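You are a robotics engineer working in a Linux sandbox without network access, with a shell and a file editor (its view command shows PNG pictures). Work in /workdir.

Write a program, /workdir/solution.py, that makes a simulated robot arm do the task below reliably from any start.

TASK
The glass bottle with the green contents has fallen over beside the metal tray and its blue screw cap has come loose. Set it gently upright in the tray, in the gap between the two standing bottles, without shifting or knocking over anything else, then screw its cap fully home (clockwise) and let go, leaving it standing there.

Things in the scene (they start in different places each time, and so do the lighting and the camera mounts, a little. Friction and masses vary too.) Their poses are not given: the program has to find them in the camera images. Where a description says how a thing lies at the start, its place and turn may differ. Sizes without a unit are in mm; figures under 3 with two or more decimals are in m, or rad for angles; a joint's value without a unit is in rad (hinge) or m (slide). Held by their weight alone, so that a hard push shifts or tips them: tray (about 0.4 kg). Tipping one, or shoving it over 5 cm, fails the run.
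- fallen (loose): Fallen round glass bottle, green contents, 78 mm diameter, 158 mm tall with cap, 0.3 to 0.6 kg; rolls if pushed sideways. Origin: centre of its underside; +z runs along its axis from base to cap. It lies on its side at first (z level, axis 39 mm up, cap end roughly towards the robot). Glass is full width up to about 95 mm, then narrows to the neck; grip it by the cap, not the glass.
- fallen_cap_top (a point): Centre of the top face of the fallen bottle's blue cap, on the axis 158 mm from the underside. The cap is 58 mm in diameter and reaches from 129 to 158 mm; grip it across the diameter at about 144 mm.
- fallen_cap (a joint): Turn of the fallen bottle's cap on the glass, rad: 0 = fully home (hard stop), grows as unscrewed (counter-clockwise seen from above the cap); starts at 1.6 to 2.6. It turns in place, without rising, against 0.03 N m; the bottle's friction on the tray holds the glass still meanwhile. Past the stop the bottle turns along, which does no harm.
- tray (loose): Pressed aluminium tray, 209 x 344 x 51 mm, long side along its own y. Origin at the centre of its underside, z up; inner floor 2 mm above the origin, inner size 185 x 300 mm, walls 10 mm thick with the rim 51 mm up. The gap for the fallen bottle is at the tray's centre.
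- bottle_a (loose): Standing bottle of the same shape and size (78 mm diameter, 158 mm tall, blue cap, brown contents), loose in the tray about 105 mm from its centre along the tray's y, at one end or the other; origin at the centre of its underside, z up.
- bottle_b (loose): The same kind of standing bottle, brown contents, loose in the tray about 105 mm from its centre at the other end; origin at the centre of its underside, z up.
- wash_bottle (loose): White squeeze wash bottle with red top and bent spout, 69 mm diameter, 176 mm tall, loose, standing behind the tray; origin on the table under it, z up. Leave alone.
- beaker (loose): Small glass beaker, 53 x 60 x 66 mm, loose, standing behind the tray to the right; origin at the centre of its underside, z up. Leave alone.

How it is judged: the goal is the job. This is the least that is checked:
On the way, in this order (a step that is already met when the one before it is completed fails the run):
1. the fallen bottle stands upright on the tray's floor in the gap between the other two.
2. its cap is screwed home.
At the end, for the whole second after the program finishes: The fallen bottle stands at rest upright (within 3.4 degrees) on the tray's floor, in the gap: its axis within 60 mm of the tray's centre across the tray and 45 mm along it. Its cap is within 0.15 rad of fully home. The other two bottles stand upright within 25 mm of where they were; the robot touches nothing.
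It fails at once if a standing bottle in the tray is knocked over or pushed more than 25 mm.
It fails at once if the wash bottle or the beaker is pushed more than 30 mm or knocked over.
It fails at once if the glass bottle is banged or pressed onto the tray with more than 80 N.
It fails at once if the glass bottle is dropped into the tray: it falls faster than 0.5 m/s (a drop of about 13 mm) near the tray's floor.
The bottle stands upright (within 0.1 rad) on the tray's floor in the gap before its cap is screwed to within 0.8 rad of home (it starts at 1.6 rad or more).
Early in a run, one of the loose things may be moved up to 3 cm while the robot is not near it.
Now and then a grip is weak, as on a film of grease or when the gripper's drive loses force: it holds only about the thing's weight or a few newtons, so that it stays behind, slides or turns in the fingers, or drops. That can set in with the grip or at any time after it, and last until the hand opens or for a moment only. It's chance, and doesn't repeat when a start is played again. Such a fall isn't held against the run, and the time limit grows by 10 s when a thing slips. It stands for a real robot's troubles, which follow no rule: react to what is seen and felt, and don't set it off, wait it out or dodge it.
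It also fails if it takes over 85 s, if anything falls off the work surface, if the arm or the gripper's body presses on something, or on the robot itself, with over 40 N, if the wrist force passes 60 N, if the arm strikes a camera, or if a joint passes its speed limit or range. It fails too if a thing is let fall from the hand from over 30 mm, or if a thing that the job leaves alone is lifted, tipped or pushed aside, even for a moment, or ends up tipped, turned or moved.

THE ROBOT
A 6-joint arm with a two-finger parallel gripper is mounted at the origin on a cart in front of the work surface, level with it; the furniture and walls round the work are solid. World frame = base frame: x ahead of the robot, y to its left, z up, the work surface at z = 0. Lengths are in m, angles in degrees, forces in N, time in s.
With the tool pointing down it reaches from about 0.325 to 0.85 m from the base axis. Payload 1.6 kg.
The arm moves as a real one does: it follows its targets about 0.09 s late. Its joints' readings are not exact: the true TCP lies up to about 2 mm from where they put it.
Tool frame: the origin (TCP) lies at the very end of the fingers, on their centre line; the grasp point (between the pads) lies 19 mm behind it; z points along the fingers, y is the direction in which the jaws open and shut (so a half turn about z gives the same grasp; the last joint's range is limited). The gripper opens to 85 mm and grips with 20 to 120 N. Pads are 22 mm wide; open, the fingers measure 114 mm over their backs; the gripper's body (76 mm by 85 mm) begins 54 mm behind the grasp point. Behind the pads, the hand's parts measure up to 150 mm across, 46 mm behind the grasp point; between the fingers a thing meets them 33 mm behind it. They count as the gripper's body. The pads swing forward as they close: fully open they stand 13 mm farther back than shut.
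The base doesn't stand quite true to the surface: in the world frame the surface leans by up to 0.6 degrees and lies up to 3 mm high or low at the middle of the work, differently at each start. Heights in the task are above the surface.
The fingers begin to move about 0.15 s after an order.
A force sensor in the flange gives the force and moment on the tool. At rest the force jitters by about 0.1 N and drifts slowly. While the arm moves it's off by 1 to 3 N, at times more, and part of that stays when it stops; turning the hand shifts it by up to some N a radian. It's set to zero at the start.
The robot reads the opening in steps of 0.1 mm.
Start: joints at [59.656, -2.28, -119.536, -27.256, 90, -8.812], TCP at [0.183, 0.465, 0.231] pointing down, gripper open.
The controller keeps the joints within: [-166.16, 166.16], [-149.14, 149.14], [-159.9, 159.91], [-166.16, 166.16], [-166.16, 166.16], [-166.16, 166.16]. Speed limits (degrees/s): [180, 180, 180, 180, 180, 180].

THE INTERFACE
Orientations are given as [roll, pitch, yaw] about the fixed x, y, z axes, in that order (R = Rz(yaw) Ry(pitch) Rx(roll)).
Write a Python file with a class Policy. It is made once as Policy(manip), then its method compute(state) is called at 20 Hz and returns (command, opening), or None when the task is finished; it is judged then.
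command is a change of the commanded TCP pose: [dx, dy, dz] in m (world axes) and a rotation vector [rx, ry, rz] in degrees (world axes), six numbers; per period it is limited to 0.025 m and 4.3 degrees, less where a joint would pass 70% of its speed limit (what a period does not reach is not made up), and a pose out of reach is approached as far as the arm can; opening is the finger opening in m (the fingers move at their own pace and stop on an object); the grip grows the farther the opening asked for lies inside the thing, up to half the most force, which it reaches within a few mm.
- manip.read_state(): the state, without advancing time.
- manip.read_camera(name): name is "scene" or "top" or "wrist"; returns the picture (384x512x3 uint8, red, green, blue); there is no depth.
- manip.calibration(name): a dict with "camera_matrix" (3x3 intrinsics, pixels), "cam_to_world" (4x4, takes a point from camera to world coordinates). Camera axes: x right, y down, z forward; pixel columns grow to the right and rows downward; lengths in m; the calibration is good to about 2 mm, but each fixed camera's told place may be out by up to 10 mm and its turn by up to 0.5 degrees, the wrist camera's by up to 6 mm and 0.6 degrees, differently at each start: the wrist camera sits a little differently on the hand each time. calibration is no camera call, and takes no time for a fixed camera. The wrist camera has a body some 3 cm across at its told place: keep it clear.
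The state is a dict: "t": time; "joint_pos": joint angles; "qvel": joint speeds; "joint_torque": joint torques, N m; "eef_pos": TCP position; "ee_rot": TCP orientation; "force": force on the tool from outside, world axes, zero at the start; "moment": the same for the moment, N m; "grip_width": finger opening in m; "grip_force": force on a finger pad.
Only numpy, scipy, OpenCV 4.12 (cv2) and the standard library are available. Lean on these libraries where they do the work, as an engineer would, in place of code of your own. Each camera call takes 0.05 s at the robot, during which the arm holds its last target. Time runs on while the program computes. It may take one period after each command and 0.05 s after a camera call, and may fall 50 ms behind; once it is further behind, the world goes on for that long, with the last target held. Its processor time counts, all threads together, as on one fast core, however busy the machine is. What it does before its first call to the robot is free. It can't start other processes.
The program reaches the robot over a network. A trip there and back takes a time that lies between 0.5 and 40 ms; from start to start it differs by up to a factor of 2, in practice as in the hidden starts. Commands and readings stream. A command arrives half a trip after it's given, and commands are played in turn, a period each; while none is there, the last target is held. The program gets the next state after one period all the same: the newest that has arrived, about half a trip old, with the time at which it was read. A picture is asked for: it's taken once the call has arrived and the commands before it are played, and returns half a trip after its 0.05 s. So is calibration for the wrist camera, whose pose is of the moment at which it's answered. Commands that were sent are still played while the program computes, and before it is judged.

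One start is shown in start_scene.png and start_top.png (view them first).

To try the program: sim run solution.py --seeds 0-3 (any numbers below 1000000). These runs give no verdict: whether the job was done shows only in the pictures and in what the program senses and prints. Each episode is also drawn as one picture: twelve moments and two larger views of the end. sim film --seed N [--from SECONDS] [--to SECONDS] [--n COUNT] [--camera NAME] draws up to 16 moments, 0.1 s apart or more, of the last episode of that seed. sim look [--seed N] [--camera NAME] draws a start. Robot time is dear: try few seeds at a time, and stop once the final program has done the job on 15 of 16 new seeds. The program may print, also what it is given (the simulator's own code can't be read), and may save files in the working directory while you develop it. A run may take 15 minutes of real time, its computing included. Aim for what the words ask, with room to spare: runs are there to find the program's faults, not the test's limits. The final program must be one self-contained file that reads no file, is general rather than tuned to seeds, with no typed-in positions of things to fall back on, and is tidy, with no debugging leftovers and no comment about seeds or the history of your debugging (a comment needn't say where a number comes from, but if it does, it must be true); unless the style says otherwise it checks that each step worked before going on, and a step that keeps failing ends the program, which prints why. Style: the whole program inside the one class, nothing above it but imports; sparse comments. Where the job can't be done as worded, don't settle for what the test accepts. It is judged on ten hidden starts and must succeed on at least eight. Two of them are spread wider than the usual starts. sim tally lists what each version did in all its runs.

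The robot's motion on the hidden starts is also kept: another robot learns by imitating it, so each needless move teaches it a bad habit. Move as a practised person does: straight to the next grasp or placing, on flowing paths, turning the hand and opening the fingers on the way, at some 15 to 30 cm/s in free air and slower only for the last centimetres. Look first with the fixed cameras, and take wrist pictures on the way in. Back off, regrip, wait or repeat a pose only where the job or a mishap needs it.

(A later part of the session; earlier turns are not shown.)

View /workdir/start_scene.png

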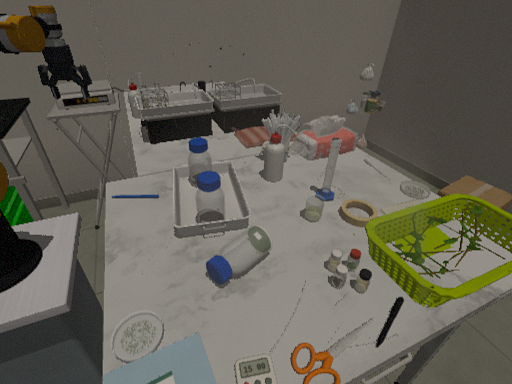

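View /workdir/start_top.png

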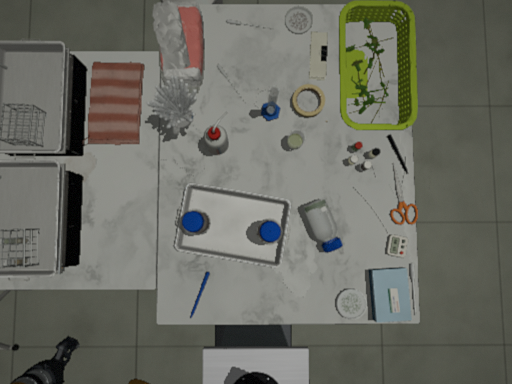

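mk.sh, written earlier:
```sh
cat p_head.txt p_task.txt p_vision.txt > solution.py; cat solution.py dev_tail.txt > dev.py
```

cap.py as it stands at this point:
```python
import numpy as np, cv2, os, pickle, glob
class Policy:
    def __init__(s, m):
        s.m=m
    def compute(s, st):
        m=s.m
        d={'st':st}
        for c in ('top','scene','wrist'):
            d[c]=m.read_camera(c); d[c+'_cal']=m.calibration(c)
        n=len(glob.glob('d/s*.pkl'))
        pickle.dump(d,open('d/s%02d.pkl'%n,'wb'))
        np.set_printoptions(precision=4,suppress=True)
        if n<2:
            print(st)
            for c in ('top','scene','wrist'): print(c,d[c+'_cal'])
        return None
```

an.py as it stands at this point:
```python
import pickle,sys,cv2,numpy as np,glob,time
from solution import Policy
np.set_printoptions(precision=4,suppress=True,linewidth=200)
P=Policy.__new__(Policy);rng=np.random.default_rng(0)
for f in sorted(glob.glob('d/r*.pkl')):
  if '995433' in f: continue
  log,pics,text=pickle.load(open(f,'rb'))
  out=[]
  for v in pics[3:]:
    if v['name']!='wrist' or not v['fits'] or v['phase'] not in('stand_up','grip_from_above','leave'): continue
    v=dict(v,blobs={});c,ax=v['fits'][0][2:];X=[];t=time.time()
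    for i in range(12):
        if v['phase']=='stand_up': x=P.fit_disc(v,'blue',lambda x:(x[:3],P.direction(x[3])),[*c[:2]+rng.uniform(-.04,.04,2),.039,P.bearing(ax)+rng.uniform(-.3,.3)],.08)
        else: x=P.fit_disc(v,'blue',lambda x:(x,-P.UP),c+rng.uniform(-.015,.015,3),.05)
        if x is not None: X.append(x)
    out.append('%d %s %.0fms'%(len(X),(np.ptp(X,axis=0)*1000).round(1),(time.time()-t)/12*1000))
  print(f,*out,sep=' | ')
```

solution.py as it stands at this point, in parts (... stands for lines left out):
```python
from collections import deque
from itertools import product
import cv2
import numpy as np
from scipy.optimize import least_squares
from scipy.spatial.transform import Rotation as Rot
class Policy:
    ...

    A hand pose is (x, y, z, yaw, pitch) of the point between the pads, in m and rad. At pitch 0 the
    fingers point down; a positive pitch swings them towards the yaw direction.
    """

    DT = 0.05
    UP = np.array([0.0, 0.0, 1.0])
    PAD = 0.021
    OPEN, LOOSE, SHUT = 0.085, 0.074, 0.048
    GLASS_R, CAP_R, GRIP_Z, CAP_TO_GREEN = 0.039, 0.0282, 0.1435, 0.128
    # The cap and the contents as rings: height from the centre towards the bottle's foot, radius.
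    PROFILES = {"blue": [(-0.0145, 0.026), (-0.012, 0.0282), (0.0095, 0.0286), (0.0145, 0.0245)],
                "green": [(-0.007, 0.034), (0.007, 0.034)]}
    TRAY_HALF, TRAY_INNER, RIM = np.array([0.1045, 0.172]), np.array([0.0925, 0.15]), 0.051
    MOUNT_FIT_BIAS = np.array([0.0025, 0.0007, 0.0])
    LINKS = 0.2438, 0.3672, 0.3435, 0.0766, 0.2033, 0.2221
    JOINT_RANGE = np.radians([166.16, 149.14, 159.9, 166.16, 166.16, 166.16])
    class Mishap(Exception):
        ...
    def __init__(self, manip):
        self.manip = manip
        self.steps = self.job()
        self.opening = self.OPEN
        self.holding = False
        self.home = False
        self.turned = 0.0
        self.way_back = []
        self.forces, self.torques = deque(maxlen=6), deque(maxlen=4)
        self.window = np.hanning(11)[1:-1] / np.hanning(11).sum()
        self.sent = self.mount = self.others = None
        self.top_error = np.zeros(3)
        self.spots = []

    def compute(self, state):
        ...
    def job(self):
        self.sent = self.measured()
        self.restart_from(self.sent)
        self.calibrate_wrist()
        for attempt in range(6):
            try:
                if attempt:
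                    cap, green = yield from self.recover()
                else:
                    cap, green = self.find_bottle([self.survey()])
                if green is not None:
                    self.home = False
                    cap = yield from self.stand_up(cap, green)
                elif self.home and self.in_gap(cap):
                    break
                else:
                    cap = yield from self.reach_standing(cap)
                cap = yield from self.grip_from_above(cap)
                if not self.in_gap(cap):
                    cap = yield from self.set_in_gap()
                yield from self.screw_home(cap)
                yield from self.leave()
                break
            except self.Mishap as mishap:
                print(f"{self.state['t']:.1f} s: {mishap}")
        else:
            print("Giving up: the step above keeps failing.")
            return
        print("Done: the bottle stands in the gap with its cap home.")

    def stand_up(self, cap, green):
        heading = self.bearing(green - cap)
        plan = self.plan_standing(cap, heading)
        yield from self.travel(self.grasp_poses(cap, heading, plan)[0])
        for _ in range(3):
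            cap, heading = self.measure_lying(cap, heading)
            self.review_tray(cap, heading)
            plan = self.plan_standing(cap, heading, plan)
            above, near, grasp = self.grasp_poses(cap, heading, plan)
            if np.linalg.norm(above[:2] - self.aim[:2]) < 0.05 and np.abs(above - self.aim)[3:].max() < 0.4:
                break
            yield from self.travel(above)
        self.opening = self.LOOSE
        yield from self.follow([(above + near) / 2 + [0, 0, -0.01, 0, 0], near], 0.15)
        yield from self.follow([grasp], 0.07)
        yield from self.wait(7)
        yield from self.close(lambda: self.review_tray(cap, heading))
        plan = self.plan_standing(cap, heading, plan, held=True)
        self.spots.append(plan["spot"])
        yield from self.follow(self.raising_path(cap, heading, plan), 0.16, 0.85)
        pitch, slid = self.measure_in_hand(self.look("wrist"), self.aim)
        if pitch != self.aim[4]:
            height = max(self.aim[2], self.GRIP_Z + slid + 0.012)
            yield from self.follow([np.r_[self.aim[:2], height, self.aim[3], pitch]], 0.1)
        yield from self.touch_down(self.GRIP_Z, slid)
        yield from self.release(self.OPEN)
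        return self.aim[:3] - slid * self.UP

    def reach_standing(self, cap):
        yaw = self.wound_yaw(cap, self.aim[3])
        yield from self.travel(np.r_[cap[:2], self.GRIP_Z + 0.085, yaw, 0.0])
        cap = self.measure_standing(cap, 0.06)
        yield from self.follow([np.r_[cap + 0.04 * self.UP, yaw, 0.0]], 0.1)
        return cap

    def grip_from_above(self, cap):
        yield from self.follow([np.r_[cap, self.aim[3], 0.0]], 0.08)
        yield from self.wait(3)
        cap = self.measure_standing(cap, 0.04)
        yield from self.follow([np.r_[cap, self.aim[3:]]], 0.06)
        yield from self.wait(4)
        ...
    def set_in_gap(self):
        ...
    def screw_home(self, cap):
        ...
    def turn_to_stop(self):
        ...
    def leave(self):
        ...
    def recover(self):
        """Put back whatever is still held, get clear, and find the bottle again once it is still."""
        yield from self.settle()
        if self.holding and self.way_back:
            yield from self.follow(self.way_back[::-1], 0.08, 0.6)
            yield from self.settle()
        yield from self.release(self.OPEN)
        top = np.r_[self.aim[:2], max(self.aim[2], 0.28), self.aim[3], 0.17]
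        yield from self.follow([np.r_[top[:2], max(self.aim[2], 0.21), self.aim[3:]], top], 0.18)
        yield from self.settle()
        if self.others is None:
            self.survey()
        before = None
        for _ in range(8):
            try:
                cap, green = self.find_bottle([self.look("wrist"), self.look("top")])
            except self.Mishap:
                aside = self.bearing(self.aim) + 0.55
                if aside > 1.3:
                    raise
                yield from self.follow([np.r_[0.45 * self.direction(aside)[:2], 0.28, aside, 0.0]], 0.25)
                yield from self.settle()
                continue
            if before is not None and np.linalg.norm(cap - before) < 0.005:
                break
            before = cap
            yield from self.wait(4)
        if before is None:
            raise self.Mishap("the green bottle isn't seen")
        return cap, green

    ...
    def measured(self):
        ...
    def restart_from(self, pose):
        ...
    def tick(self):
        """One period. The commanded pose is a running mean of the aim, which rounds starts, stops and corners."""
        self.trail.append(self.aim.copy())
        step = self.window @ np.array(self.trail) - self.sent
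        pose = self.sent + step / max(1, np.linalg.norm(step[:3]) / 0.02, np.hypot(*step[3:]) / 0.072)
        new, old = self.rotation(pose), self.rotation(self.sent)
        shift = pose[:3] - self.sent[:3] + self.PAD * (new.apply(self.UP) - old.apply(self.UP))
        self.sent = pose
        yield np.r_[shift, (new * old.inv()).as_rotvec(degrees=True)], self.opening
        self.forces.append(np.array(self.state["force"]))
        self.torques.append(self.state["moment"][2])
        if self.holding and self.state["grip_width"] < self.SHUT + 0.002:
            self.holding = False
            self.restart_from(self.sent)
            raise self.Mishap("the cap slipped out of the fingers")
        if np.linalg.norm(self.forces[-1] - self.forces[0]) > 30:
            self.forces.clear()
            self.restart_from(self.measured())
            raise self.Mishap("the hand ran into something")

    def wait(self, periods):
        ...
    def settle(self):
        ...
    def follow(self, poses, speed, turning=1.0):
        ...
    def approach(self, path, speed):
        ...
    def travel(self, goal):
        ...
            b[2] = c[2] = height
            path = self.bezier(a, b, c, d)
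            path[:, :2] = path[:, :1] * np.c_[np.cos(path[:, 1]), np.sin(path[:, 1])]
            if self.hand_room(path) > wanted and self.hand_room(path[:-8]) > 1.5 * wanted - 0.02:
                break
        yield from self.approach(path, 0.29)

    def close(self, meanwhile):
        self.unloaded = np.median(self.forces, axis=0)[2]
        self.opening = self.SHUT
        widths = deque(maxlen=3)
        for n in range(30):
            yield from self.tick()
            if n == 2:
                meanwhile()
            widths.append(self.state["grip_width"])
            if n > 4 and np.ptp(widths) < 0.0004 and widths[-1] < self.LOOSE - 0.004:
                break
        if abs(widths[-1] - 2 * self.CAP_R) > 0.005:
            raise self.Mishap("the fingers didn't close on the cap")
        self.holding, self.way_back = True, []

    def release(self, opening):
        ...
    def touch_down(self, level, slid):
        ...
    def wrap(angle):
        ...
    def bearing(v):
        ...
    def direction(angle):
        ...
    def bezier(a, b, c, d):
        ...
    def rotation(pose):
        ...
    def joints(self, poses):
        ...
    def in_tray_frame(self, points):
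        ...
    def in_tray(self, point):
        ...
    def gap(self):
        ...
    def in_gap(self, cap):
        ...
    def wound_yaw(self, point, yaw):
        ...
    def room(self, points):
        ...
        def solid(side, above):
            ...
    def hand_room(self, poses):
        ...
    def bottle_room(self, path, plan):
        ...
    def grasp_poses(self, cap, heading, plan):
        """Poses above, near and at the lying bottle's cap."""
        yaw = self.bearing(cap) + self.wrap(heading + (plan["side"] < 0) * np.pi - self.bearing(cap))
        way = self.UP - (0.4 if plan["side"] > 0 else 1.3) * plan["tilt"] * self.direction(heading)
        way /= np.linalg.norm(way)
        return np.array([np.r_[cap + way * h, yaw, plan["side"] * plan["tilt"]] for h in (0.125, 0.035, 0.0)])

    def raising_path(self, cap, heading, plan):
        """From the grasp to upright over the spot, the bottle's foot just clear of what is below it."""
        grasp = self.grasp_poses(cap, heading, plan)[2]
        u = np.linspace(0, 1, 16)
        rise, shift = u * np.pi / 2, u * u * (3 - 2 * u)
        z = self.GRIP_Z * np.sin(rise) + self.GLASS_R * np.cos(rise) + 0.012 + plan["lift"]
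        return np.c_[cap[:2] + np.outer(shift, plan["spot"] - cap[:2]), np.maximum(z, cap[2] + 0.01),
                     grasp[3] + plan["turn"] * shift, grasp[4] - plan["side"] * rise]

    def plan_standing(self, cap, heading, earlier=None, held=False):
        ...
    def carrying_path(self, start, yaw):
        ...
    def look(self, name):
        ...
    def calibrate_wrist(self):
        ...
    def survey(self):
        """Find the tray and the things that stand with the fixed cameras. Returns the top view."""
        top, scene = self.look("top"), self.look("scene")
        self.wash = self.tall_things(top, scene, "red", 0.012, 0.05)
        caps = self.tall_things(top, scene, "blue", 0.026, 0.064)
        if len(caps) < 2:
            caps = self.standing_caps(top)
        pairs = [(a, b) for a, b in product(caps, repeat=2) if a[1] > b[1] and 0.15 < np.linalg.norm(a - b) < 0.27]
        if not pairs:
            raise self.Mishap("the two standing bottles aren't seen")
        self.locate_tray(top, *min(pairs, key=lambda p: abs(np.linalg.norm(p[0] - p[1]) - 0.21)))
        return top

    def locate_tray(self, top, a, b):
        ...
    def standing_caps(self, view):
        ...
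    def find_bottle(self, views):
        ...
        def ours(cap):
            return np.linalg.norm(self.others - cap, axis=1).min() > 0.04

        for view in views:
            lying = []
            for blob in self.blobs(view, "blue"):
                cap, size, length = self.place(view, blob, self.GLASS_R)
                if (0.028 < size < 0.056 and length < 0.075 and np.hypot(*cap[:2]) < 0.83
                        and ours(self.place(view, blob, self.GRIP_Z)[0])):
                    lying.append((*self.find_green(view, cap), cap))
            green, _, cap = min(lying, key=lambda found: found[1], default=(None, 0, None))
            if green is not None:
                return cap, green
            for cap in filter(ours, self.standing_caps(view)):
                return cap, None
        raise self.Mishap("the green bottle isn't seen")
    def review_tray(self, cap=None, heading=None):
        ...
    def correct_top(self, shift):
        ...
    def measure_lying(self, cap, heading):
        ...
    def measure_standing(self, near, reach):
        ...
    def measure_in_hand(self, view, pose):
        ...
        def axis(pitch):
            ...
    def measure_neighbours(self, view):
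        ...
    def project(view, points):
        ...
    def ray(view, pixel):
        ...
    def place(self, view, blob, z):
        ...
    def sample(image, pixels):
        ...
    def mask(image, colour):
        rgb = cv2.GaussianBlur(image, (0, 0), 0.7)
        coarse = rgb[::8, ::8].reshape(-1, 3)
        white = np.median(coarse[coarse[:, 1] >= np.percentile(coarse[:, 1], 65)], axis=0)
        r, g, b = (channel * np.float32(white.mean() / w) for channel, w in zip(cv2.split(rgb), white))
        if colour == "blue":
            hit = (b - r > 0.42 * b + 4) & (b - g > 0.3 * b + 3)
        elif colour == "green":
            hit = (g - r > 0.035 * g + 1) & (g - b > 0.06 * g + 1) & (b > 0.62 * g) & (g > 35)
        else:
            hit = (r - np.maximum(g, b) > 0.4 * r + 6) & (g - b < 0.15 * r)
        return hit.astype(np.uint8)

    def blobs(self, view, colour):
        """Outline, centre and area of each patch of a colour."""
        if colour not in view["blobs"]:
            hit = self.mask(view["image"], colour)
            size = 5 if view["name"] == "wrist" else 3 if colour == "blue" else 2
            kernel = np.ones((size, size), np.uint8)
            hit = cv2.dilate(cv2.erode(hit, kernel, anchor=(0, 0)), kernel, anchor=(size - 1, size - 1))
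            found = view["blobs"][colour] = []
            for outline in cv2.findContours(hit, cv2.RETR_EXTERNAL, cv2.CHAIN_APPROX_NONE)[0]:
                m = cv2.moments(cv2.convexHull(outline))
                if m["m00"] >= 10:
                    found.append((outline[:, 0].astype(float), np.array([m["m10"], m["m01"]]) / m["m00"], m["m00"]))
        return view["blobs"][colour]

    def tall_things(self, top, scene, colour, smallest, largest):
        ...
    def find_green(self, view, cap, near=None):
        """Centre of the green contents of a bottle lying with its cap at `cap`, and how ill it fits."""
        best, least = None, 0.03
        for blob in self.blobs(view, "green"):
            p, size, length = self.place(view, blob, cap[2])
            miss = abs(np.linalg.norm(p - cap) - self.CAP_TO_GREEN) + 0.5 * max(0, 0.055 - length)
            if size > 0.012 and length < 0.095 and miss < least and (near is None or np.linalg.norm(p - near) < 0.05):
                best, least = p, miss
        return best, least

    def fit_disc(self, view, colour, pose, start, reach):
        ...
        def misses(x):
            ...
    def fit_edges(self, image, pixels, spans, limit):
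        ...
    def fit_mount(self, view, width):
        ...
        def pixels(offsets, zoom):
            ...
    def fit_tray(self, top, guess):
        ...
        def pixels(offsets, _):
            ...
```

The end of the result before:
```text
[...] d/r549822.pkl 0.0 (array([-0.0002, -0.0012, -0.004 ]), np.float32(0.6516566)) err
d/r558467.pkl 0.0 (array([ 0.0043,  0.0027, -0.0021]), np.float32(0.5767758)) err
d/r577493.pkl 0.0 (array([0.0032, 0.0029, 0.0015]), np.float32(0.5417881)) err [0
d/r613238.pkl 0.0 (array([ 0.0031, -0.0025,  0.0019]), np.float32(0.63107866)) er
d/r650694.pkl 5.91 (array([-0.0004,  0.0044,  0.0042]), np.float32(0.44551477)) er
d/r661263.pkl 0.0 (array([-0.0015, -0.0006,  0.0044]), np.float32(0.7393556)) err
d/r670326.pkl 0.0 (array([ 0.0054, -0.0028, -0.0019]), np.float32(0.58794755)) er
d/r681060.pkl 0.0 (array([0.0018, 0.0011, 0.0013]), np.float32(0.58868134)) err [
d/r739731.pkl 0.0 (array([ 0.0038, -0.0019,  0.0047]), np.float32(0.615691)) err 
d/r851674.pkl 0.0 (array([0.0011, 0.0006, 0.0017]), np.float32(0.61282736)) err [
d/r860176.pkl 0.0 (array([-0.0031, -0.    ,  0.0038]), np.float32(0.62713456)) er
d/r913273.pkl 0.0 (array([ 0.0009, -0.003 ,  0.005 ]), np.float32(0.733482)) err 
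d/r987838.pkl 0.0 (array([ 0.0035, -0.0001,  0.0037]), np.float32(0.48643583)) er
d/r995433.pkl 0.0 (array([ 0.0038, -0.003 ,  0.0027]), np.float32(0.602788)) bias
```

```bash
cd /workdir; sim film --seed 15 --from 3.0 --to 4.5 --n 16 --camera top; sim film --seed 16 --from 0 --to 4.5 --n 16 --camera top; ls -t pics | head -3
```

```text
picture: /workdir/pics/part_1_15.png
picture: /workdir/pics/part_2_16.png
part_2_16.png
part_1_15.png
part_0_15.png
```

```bash
cd /workdir; python3 - <<'E'
import cv2,numpy as np
o=[]
for f in('part_1_15','part_2_16'):
    im=cv2.imread('pics/%s.png'%f);h,w=im.shape[0]//4,im.shape[1]//4
    t=[cv2.resize(im[r*h:(r+1)*h,c*w:(c+1)*w][90:170,160:240],None,fx=3,fy=3,interpolation=cv2.INTER_CUBIC) for r in range(4) for c in range(4)]
    for x in t:
        for k in range(0,240,40): cv2.line(x,(k,0),(k,240),(0,0,255),1)
    o+=[np.hstack(t[:8]),np.hstack(t[8:])]
cv2.imwrite('a.png',np.vstack(o))
E
```

View /workdir/a.png

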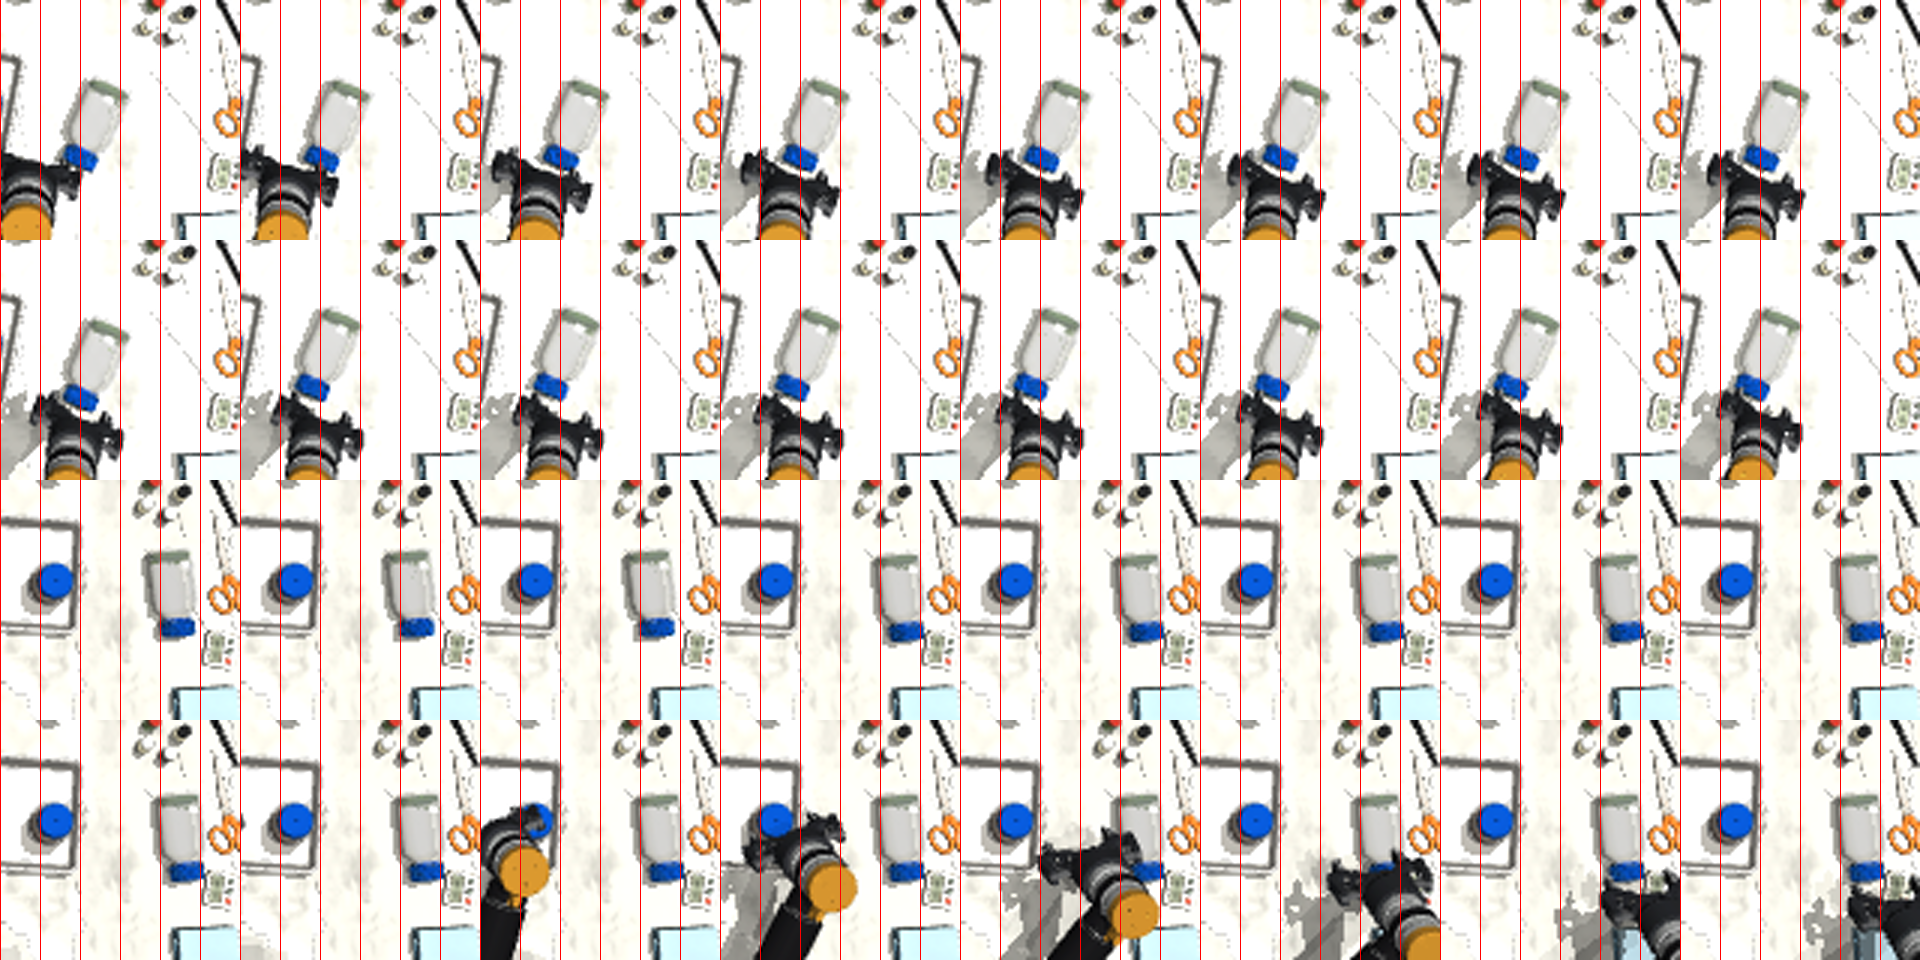

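```bash
cd /workdir; sed -i "s/n=len(glob.glob('d\/s\*.pkl'))/n=100+int(d['top_cal']['cam_to_world'][0][3]*1e8)%100000/" cap.py; sim run cap.py --seeds 20-51 | tail -1; ls d/s*.pkl | wc -l
python3 - <<'E'
s=open('solution.py').read()
s=s.replace("hit = (b - r > 0.42 * b + 4) & (b - g > 0.3 * b + 3)","hit = (b - r > 0.24 * b + 4) & (b - g > 0.17 * b + 3) & (b - g > 0.55 * (g - r))")
s=s.replace("hit = (g - r > 0.035 * g + 1) & (g - b > 0.06 * g + 1)","hit = (g - r > 0.025 * g + 0.5) & (g - b > 0.045 * g + 0.5)")
s=s.replace('''            found = view["blobs"][colour] = []
''','''            if size == 2:
                hit = cv2.morphologyEx(hit, cv2.MORPH_CLOSE, np.ones((5, 5), np.uint8))
            found = view["blobs"][colour] = []
''')
open('solution.py','w').write(s)
E
cat > tv.py <<'E'
import pickle,glob,cv2,numpy as np,time
from solution import Policy
np.set_printoptions(precision=3,suppress=True,linewidth=190)
class M:
    def __init__(s,d):s.d=d
    def read_camera(s,n):return s.d[n]
    def calibration(s,n):return s.d[n+'_cal']
ims=[]
for i,f in enumerate(sorted(glob.glob('d/s*.pkl'))):
    d=pickle.load(open(f,'rb'));P=Policy(M(d));P.state=d['st'];P.sent=P.measured();P.restart_from(P.sent)
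    fm=P.fit_mount;sc=[]
    def g(*a): r=fm(*a);sc.append(r);return r
    P.fit_mount=g;P.calibrate_wrist()
    top=P.look('top');im=top['image'][:,:,::-1].copy()
    try:
        top=P.survey();cap,gr=P.find_bottle([top]);h=P.bearing(gr-cap);pl=P.plan_standing(cap,h)
        B=lambda col,p:min((P.place(top,b,.039) for b in P.blobs(top,col)),key=lambda x:np.linalg.norm(x[0]-p))[1:]
        print(i,cap[:2],round(np.degrees(h)),'cap',np.array(B('blue',cap)),'green',np.array(B('green',gr)),round(np.linalg.norm(gr-cap),3),'tilt',pl['side'],round(np.degrees(pl['tilt'])),pl['turn'],pl['lift'],'room %.3f'%P.hand_room(P.grasp_poses(cap,h,pl)),'tray',P.tray,'%.2f'%P.fit_tray(top,P.tray)[1],len(P.wash),len(P.standing_caps(top)),'mount %.2f %.4f'%(sc[0][1],np.linalg.norm(sc[0][0])))
    except Exception as e: print(i,f,repr(e))
    for col,c in(('blue',(0,255,255)),('green',(255,0,255))):
        for b in P.blobs(top,col): im[b[0][:,1].astype(int),b[0][:,0].astype(int)]=c
    im=im[140:300,150:400].copy();cv2.putText(im,str(i),(2,12),0,.45,(0,0,255));ims.append(im)
ims=ims[:48]
while len(ims)%8: ims.append(ims[0]*0)
cv2.imwrite('a.png',np.vstack([np.hstack(ims[i:i+8]) for i in range(0,len(ims),8)]))
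E
python3 tv.py
```

View /workdir/a.png

```text
32 run
48
0 [ 0.515 -0.169] -15 cap [0.041 0.059] green [0.035 0.066] 0.126 tilt 1 26 0 0.0 room 0.020 tray [0.612 0.072 0.204] 0.81 1 2 mount 0.53 0.0046
1 [ 0.466 -0.248] 12 cap [0.041 0.058] green [0.035 0.069] 0.126 tilt 1 34 0 0.0 room 0.024 tray [ 0.525  0.082 -0.217] 0.79 1 2 mount 0.60 0.0056
2 [ 0.532 -0.231] -38 cap [0.043 0.059] green [0.037 0.068] 0.127 tilt 1 26 0 0.0 room 0.021 tray [0.566 0.024 0.038] 0.84 1 2 mount 0.60 0.0037
3 [ 0.423 -0.251] 31 cap [0.043 0.058] green [0.035 0.067] 0.127 tilt 1 34 0 0.0 room 0.024 tray [ 0.557  0.112 -0.18 ] 0.82 1 2 mount 0.65 0.0053
4 [ 0.501 -0.215] -29 cap [0.041 0.058] green [0.034 0.066] 0.126 tilt 1 26 0 0.0 room 0.021 tray [ 0.644  0.068 -0.101] 0.93 1 2 mount 0.75 0.0051
5 [ 0.411 -0.261] 21 cap [0.041 0.057] green [0.035 0.066] 0.126 tilt 1 34 0 0.0 room 0.024 tray [ 0.569  0.041 -0.193] 0.90 1 2 mount 0.63 0.0042
6 [ 0.506 -0.155] -38 cap [0.04  0.057] green [0.036 0.068] 0.127 tilt 1 26 0 0.0 room 0.013 tray [ 0.654  0.054 -0.05 ] 0.72 1 2 mount 0.72 0.0059
7 [ 0.466 -0.303] 8 cap [0.041 0.057] green [0.032 0.066] 0.125 tilt 1 34 0 0.0 room 0.024 tray [ 0.645  0.057 -0.115] 0.88 1 2 mount 0.61 0.0023
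8 [ 0.497 -0.111] -31 cap [0.041 0.057] green [0.031 0.062] 0.128 tilt 1 26 0 0.0 room 0.022 tray [0.572 0.182 0.124] 0.87 1 2 mount 0.58 0.0025
9 [ 0.407 -0.205] -21 cap [0.042 0.06 ] green [0.036 0.068] 0.125 tilt 1 12 0.4 0.0 room 0.034 tray [ 0.642 -0.012  0.121] 0.77 1 2 mount 0.58 0.0041
10 [ 0.42  -0.251] -49 cap [0.041 0.056] green [0.038 0.069] 0.126 tilt 1 26 0 0.0 room 0.022 tray [ 0.554  0.118 -0.158] 0.83 1 2 mount 0.58 0.0055
11 [ 0.419 -0.259] -15 cap [0.042 0.06 ] green [0.036 0.067] 0.126 tilt 1 26 0 0.0 room 0.024 tray [ 0.479  0.059 -0.206] 0.77 1 2 mount 0.59 0.0063
12 [ 0.541 -0.219] 4 cap [0.041 0.057] green [0.035 0.065] 0.125 tilt 1 26 0 0.0 room 0.030 tray [ 0.529  0.102 -0.146] 0.94 1 2 mount 0.73 0.0046
13 [ 0.475 -0.19 ] 2 cap [0.039 0.057] green [0.034 0.066] 0.126 tilt 1 26 0 0.0 room 0.030 tray [ 0.586  0.141 -0.108] 0.78 1 2 mount 0.53 0.0050
14 [ 0.522 -0.261] -16 cap [0.042 0.059] green [0.034 0.068] 0.128 tilt 1 26 0 0.0 room 0.026 tray [ 0.51   0.045 -0.183] 0.82 1 2 mount 0.73 0.0025
15 [ 0.545 -0.134] -18 cap [0.041 0.059] green [0.037 0.066] 0.127 tilt 1 26 0 0.0 room 0.019 tray [0.566 0.12  0.164] 0.84 1 2 mount 0.63 0.0044
16 [ 0.453 -0.318] 26 cap [0.035 0.049] green [0.028 0.061] 0.13 tilt 1 34 0 0.0 room 0.024 tray [0.61  0.014 0.07 ] 0.39 1 2 mount 0.57 0.0035
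17 [ 0.43 -0.18] -20 cap [0.04  0.058] green [0.034 0.068] 0.127 tilt 1 20 0 0.0 room 0.016 tray [0.529 0.091 0.06 ] 0.92 1 2 mount 0.59 0.0045
18 [ 0.486 -0.168] -24 cap [0.04  0.057] green [0.036 0.067] 0.125 tilt 1 26 0 0.0 room 0.021 tray [ 0.597  0.101 -0.196] 0.87 1 2 mount 0.44 0.0061
19 [ 0.553 -0.19 ] -25 cap [0.042 0.059] green [0.037 0.067] 0.126 tilt 1 26 0.4 0.0 room 0.014 tray [ 0.69   0.02  -0.174] 0.76 1 2 mount 0.59 0.0041
20 [ 0.459 -0.261] -14 cap [0.04  0.055] green [0.034 0.064] 0.126 tilt 1 26 0 0.0 room 0.030 tray [0.602 0.055 0.064] 0.88 1 2 mount 0.76 0.0039
21 [ 0.527 -0.276] 8 cap [0.041 0.058] green [0.034 0.066] 0.126 tilt 1 34 0 0.0 room 0.018 tray [ 0.613  0.088 -0.113] 0.86 1 2 mount 0.68 0.0053
22 [ 0.439 -0.238] -35 cap [0.041 0.058] green [0.033 0.066] 0.126 tilt 1 26 0 0.0 room 0.021 tray [ 0.625  0.001 -0.194] 0.86 1 2 mount 0.57 0.0051
23 [ 0.46  -0.192] -31 cap [0.041 0.059] green [0.036 0.065] 0.126 tilt 1 26 0 0.0 room 0.021 tray [ 0.654 -0.005 -0.124] 0.87 1 2 mount 0.72 0.0041
24 [ 0.39  -0.292] -14 cap [0.04  0.058] green [0.034 0.066] 0.126 tilt 1 26 0 0.0 room 0.021 tray [0.575 0.08  0.09 ] 0.85 1 2 mount 0.65 0.0053
25 [ 0.525 -0.277] 32 cap [0.043 0.061] green [0.034 0.066] 0.126 tilt 1 34 0 0.0 room 0.024 tray [0.557 0.07  0.144] 0.68 1 2 mount 0.55 0.0039
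26 [ 0.536 -0.248] 24 cap [0.04  0.057] green [0.029 0.063] 0.128 tilt 1 34 0 0.0 room 0.024 tray [0.534 0.063 0.084] 0.77 1 2 mount 0.43 0.0023
27 [ 0.517 -0.169] 9 cap [0.04  0.058] green [0.034 0.065] 0.126 tilt 1 26 0 0.0 room 0.030 tray [0.59  0.097 0.144] 0.80 0 2 mount 0.60 0.0053
28 [ 0.412 -0.269] -9 cap [0.04  0.059] green [0.033 0.068] 0.127 tilt 1 26 0 0.0 room 0.026 tray [ 0.622  0.041 -0.082] 0.86 1 2 mount 0.73 0.0041
29 [ 0.528 -0.243] 23 cap [0.041 0.058] green [0.032 0.067] 0.127 tilt 1 34 0 0.0 room 0.024 tray [ 0.629  0.1   -0.183] 0.75 1 2 mount 0.59 0.0057
30 [ 0.396 -0.222] -31 cap [0.039 0.057] green [0.034 0.066] 0.127 tilt 1 12 0 0.0 room 0.032 tray [0.631 0.028 0.2  ] 0.83 1 2 mount 0.73 0.0059
31 [ 0.474 -0.195] -32 cap [0.042 0.06 ] green [0.034 0.066] 0.128 tilt 1 26 0 0.0 room 0.021 tray [ 0.627  0.038 -0.076] 0.87 1 2 mount 0.71 0.0033
32 [ 0.551 -0.112] 10 cap [0.041 0.057] green [0.033 0.066] 0.127 tilt 1 26 0 0.0 room 0.026 tray [ 0.508  0.147 -0.194] 0.91 1 2 mount 0.56 0.0032
33 [ 0.416 -0.223] -15 cap [0.041 0.061] green [0.035 0.067] 0.126 tilt 1 20 0 0.0 room 0.022 tray [0.508 0.116 0.207] 0.79 1 2 mount 0.65 0.0040
34 [ 0.441 -0.307] -13 cap [0.041 0.06 ] green [0.035 0.065] 0.125 tilt 1 26 0 0.0 room 0.030 tray [0.649 0.015 0.044] 0.69 1 2 mount 0.71 0.0045
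35 [ 0.414 -0.276] -21 cap [0.041 0.06 ] green [0.029 0.068] 0.129 tilt 1 26 0 0.0 room 0.027 tray [ 0.584 -0.032  0.156] 0.86 1 2 mount 0.68 0.0040
36 [ 0.432 -0.308] 10 cap [0.042 0.058] green [0.033 0.065] 0.126 tilt 1 34 0 0.0 room 0.024 tray [ 0.585 -0.001 -0.097] 0.86 1 2 mount 0.66 0.0058
37 [ 0.455 -0.293] 11 cap [0.039 0.054] green [0.021 0.053] 0.129 tilt 1 34 0 0.0 room 0.024 tray [0.526 0.129 0.066] 0.87 1 2 mount 0.59 0.0047
38 [ 0.4   -0.214] -8 cap [0.04  0.054] green [0.035 0.069] 0.126 tilt 1 12 0 0.0 room 0.034 tray [0.543 0.052 0.094] 0.90 1 2 mount 0.61 0.0042
39 [ 0.417 -0.203] -10 cap [0.041 0.057] green [0.033 0.066] 0.127 tilt 1 20 0 0.0 room 0.016 tray [0.548 0.054 0.086] 0.85 1 2 mount 0.58 0.0055
40 [ 0.451 -0.252] -42 cap [0.042 0.059] green [0.036 0.066] 0.126 tilt 1 26 0 0.0 room 0.021 tray [0.58  0.095 0.049] 0.87 1 2 mount 0.52 0.0041
41 [ 0.496 -0.176] 0 cap [0.042 0.058] green [0.027 0.065] 0.127 tilt 1 26 0 0.0 room 0.030 tray [ 0.621  0.125 -0.012] 0.85 1 2 mount 0.68 0.0061
42 [ 0.449 -0.283] -16 cap [0.041 0.059] green [0.033 0.068] 0.127 tilt 1 26 0 0.0 room 0.030 tray [ 0.674 -0.03  -0.072] 0.77 1 2 mount 0.74 0.0050
43 [ 0.396 -0.272] -16 cap [0.04  0.059] green [0.028 0.066] 0.128 tilt 1 26 0 0.0 room 0.012 tray [ 0.637  0.102 -0.038] 0.79 1 2 mount 0.74 0.0039
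44 [ 0.493 -0.184] -7 cap [0.041 0.057] green [0.032 0.064] 0.127 tilt 1 26 0 0.0 room 0.016 tray [0.571 0.056 0.053] 0.92 1 2 mount 0.68 0.0033
45 [ 0.504 -0.221] -49 cap [0.042 0.057] green [0.037 0.066] 0.126 tilt 1 26 0 0.0 room 0.025 tray [0.54  0.038 0.007] 0.93 1 2 mount 0.60 0.0053
46 [ 0.435 -0.168] 23 cap [0.042 0.058] green [0.032 0.065] 0.125 tilt 1 26 0 0.0 room 0.027 tray [0.526 0.108 0.212] 0.76 1 2 mount 0.51 0.0053
47 [ 0.518 -0.233] -17 cap [0.04  0.058] green [0.033 0.062] 0.126 tilt 1 26 0 0.0 room 0.024 tray [ 0.563  0.12  -0.05 ] 0.60 1 2 mount 0.42 0.0047
```

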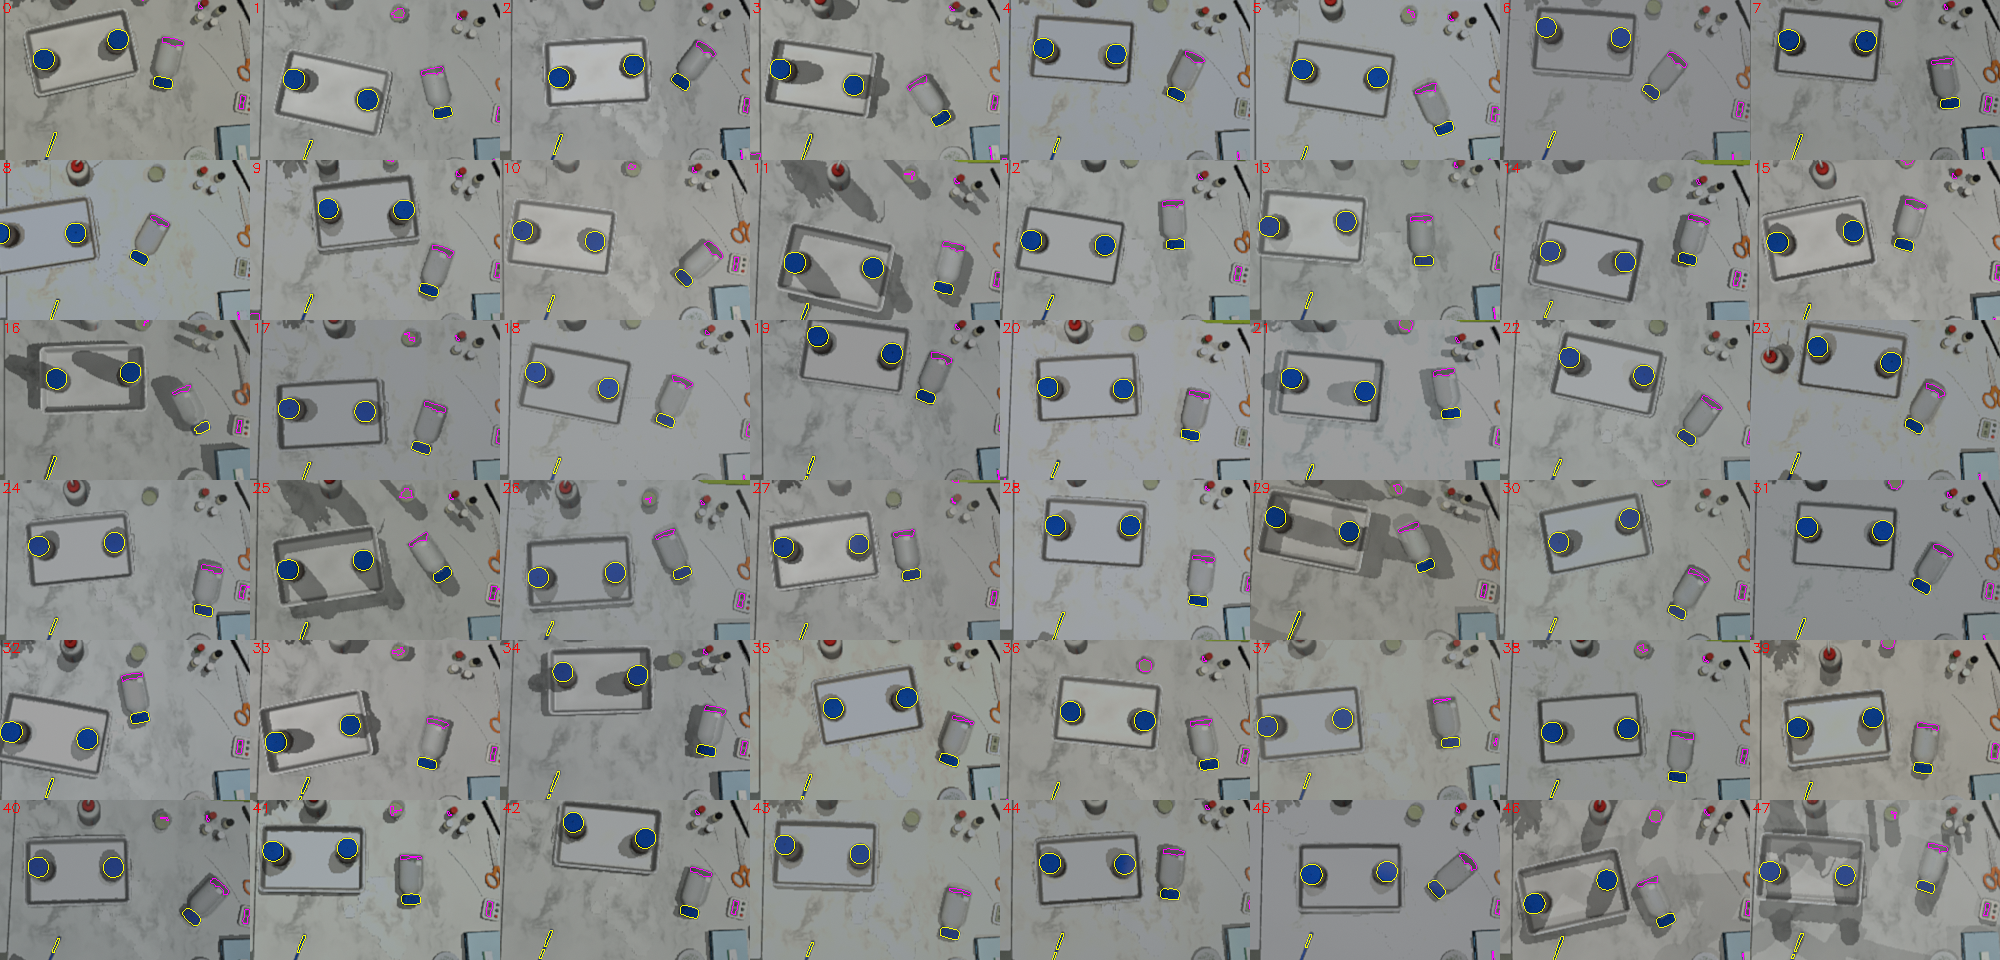

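```bash
cd /workdir; python3 - <<'E'
s=open('solution.py').read()
a=s.index("    def stand_up");b=s.index("        yield from self.close(lambda: self.review_tray(cap, heading))")
s=s[:a]+'''    def reach_lying(self, cap, green):
        heading = self.bearing(green - cap)
        plan = self.plan_standing(cap, heading)
        yield from self.travel(self.grasp_poses(cap, heading, plan)[0])
        cap, heading = self.measure_lying(cap, heading)
        self.review_tray(cap, heading)
        for _ in range(4):
            plan = self.plan_standing(cap, heading, plan)
            above, nearer, nearest, grasp = self.grasp_poses(cap, heading, plan)
            if np.linalg.norm(above[:2] - self.aim[:2]) > 0.06 or np.abs(above - self.aim)[3:].max() > 0.4:
                yield from self.travel(above)
            self.opening = self.LOOSE
            yield from self.follow([nearer], 0.14)
            yield from self.follow([nearest], 0.08)
            seen, seen_heading = self.measure_lying(cap, heading)
            if np.linalg.norm((seen - cap)[:2]) < 0.006:
                yield from self.lower_onto(np.r_[seen, grasp[3:]], 7)
                return seen, heading, plan
            self.restart_from(self.sent)
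            cap, heading = seen, seen_heading
        raise self.Mishap("the fallen bottle keeps moving")

    def stand_up(self, cap, heading, plan):
'''+s[b:]
s=s.replace('''                    cap = yield from self.stand_up(cap, green)
''','''                    cap, heading, plan = yield from self.reach_lying(cap, green)
                    cap = yield from self.stand_up(cap, heading, plan)
''')
s=s.replace("self.find_bottle([self.survey()])","self.find_bottle(self.survey())").replace("Returns the top view.","Returns their views.").replace("        return top\n","        return top, scene\n")
s=s.replace('[self.look("wrist"), self.look("top")]','map(self.look, ("wrist", "top", "scene"))')
s=s.replace('''            for cap in filter(ours, self.standing_caps(view)):
                return cap, None
''','''            standing = [cap for cap in self.standing_caps(view) if ours(cap)]
            if standing and view["name"] != "scene":
                return standing[0], None
''')
s=s.replace('''        """Poses above, near and at the lying bottle's cap."""''','''        """The way down to the lying bottle's cap."""''')
s=s.replace('''        return np.array([np.r_[cap + way * h, yaw, plan["side"] * plan["tilt"]] for h in (0.125, 0.035, 0.0)])''','''        return np.array([np.r_[cap + way * h, yaw, plan["side"] * plan["tilt"]] for h in (0.135, 0.072, 0.04, 0)])''')
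s=s.replace("self.grasp_poses(cap, heading, plan)[2]","self.grasp_poses(cap, heading, plan)[-1]")
s=s.replace('''    def close(self, meanwhile):''','''    def lower_onto(self, pose, periods):
        """Bring the open fingers round the cap, stopping at a light touch."""
        self.forces.clear()
        self.knock = 8.0
        try:
            yield from self.follow([pose], 0.07)
            yield from self.wait(periods)
        finally:
            self.knock = self.HARD_KNOCK

    def close(self, meanwhile):''')
s=s.replace("self.forces[0]) > 30:","self.forces[0]) > self.knock:").replace("        self.turned = 0.0\n","        self.turned = 0.0\n        self.knock = self.HARD_KNOCK\n").replace("    PAD = 0.021\n","    PAD = 0.021\n    HARD_KNOCK = 28.0\n")
s=s.replace('''        yield from self.follow([np.r_[cap + 0.04 * self.UP, yaw, 0.0]], 0.1)
''','''        yield from self.follow([np.r_[cap + 0.045 * self.UP, yaw, 0.0]], 0.1)
        yield from self.lower_onto(np.r_[cap, yaw, 0.0], 0)
''')
s=s.replace("0.1435, 0.128","0.1435, 0.1265").replace("+ 0.5 * max(0, 0.055 - length)","+ 0.8 * max(0, 0.056 - length)")
open('solution.py','w').write(s)
s=open('dev_tail.txt').read()
s=s.replace("('stand_up',","('reach_lying','stand_up',").replace("('in_hand','recover')","('measure_ly','in_hand','recover','INJ')")
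open('dev_tail.txt','w').write(s)
E
sh mk.sh
sed -i 's/top=P.survey();cap,gr=P.find_bottle(\[top\])/top,scn=P.survey();cap,gr=P.find_bottle([top]);c2,g2=P.find_bottle([scn]);print("   scene",c2-cap,g2-gr)/' tv.py; python3 tv.py | grep -E "scene|Mishap|Error" | awk '{printf "%s;", $0} END {print ""}' | tr -s ' '
cat > an.py <<'E'
import pickle,sys,cv2,numpy as np,glob
from scipy.spatial.transform import Rotation as Ro
from solution import Policy
np.set_printoptions(precision=4,suppress=True,linewidth=200)
P=Policy.__new__(Policy)
for tag in '486855 613238 650694 987838 860176 739731 240919'.split():
  log,pics,text=pickle.load(open('d/r%s.pkl'%tag,'rb'));o=[]
  for v in pics[3:]:
    if v['name']=='wrist' and v['fits'] and v['phase'] in('stand_up','grip_from_above','leave'):
        v=dict(v,blobs={});c,ax=v['fits'][0][2:]
        x=P.fit_disc(v,'blue',lambda x:(x[:3],P.direction(x[3])),[*c,P.bearing(ax)],.08) if v['phase']=='stand_up' else P.fit_disc(v,'blue',lambda x:(x,-P.UP),c,.05)
        o.append((x[:3]-c)*1000)
  print(tag,*np.round(o,1))
E
python3 an.py
```

```text
 scene [ 0.009 -0.019 0. ] [ 0.008 -0.022 0. ]; scene [-0.001 0.001 0. ] [0.002 0.001 0. ]; scene [-0.01 0.001 0. ] [-0.013 0. 0. ]; scene [-0.008 -0.003 0. ] [-0.008 -0.002 0. ]; scene [ 0.001 -0.006 0. ] [-0.001 -0.01 0. ]; scene [0.006 0.002 0. ] [0.009 0.005 0. ]; scene [-0.002 0.014 0. ] [-0.004 0.008 0. ]; scene [-0.008 0.002 0. ] [-0.007 0. 0. ]; scene [0.005 0.002 0. ] [-0.005 -0.013 0. ]; scene [-0.016 0.004 0. ] [-0.014 0.002 0. ]; scene [-0.002 0.007 0. ] [-0.002 -0. -0. ]; scene [ 0.003 -0.008 0. ] [ 0.002 -0.009 0. ]; scene [ 0.001 -0.014 0. ] [ 0.003 -0.014 0. ]; scene [-0.01 -0.004 0. ] [-0.008 -0.007 0. ]; scene [-0.003 0.005 0. ] [-0.001 0.002 0. ]; scene [-0.002 -0.002 0. ] [-0.002 -0.005 0. ]; scene [0.003 0.018 0. ] [0.006 0.014 0. ]; scene [-0.012 -0.015 0. ] [-0.013 -0.018 0. ]; scene [-0.003 -0.011 0. ] [-0.006 -0.015 -0. ]; scene [-0.01 -0.005 0. ] [-0.009 -0.006 0. ]; scene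 [-0.004 0.001 0. ] [-0.006 -0.003 0. ]; scene [ 0.002 -0.006 0. ] [ 0.004 -0.009 0. ]; scene [0.013 0.024 0. ] [0.013 0.018 0. ]; scene [-0.003 -0.009 0. ] [-0.005 -0.013 0. ]; scene [ 0.008 -0.007 0. ] [ 0.006 -0.007 0. ]; scene [-0.014 0.022 0. ] [-0.013 0.027 0. ]; scene [0.006 0.005 0. ] [0.007 0.004 0. ]; scene [0.013 0.006 0. ] [0.016 0.005 0. ]; scene [ 0.007 -0.002 0. ] [ 0.006 -0.005 0. ]; scene [0. 0.01 0. ] [0.002 0.013 0. ]; scene [-0.001 -0.008 0. ] [-0.003 -0.012 0. ]; scene [-0.007 -0.014 0. ] [-0.011 -0.018 0. ]; scene [-0.001 -0.006 0. ] [-0. -0.01 0. ]; scene [0.009 0.012 0. ] [0.009 0.011 0. ]; scene [0.013 0.008 0. ] [0.013 0.005 0. ]; scene [0.002 0.013 0. ] [0.002 0.007 0. ]; scene [ 0.011 -0.005 0. ] [ 0.014 -0.007 0. ]; scene [0.007 0.008 0. ] [ 0.006 -0.004 0. ]; scene [-0. -0.003 0. ] [-0.002 -0.006 0. ]; scene [-0.003 -0.008 0. ] [-0.005 -0.012 0. ]; scene [-0.005 0.01 0. ] [-0.005 0.003 0. ]; scene [-0.011 -0.003 0. ] [-0.011 -0.008 0. ]; scene [-0.005 0.004 0. ] [-0.009 0.001 0. ]; scene [0.005 0.012 0. ] [0.003 0.008 0. ]; scene [-0.003 -0.006 0. ] [-0.006 -0.011 0. ]; scene [-0. -0.009 -0. ] [-0.004 -0.011 -0. ]; scene [-0.004 -0.001 0. ] [-0.001 0.002 0. ]; scene [ 0.001 -0.009 0. ] [ 0. -0.012 0. ];
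486855 [ 0.1 -0.2  5.2] [ 0.4 -0.1  0.4] [-0.5 -0.3  1.6]
613238 [-0.3  0.   6.1] [ 0.4 -0.3  0.6] [-0.6 -0.3  1.8]
650694 [-0.1  0.   4. ] [-0.3 -0.   3.6] [ 0.5 -0.3  0.6] [-0.7 -0.3  1.8]
987838 [-0.4 -0.2  4.5] [ 0.6 -0.1  0.8] [-0.6 -0.3  1.8]
860176 [-0.6 -0.5  5.9] [ 0.4 -0.1  0.5] [-0.4 -0.2  1. ]
739731 [-0.1 -0.   1.9] [0.4 0.1 0.5] [-0.5 -0.2  1.3]
240919 [ 0.4 -0.4  8.6] [ 0.4 -0.4  0.6] [-0.9 -0.4  3.5]
```

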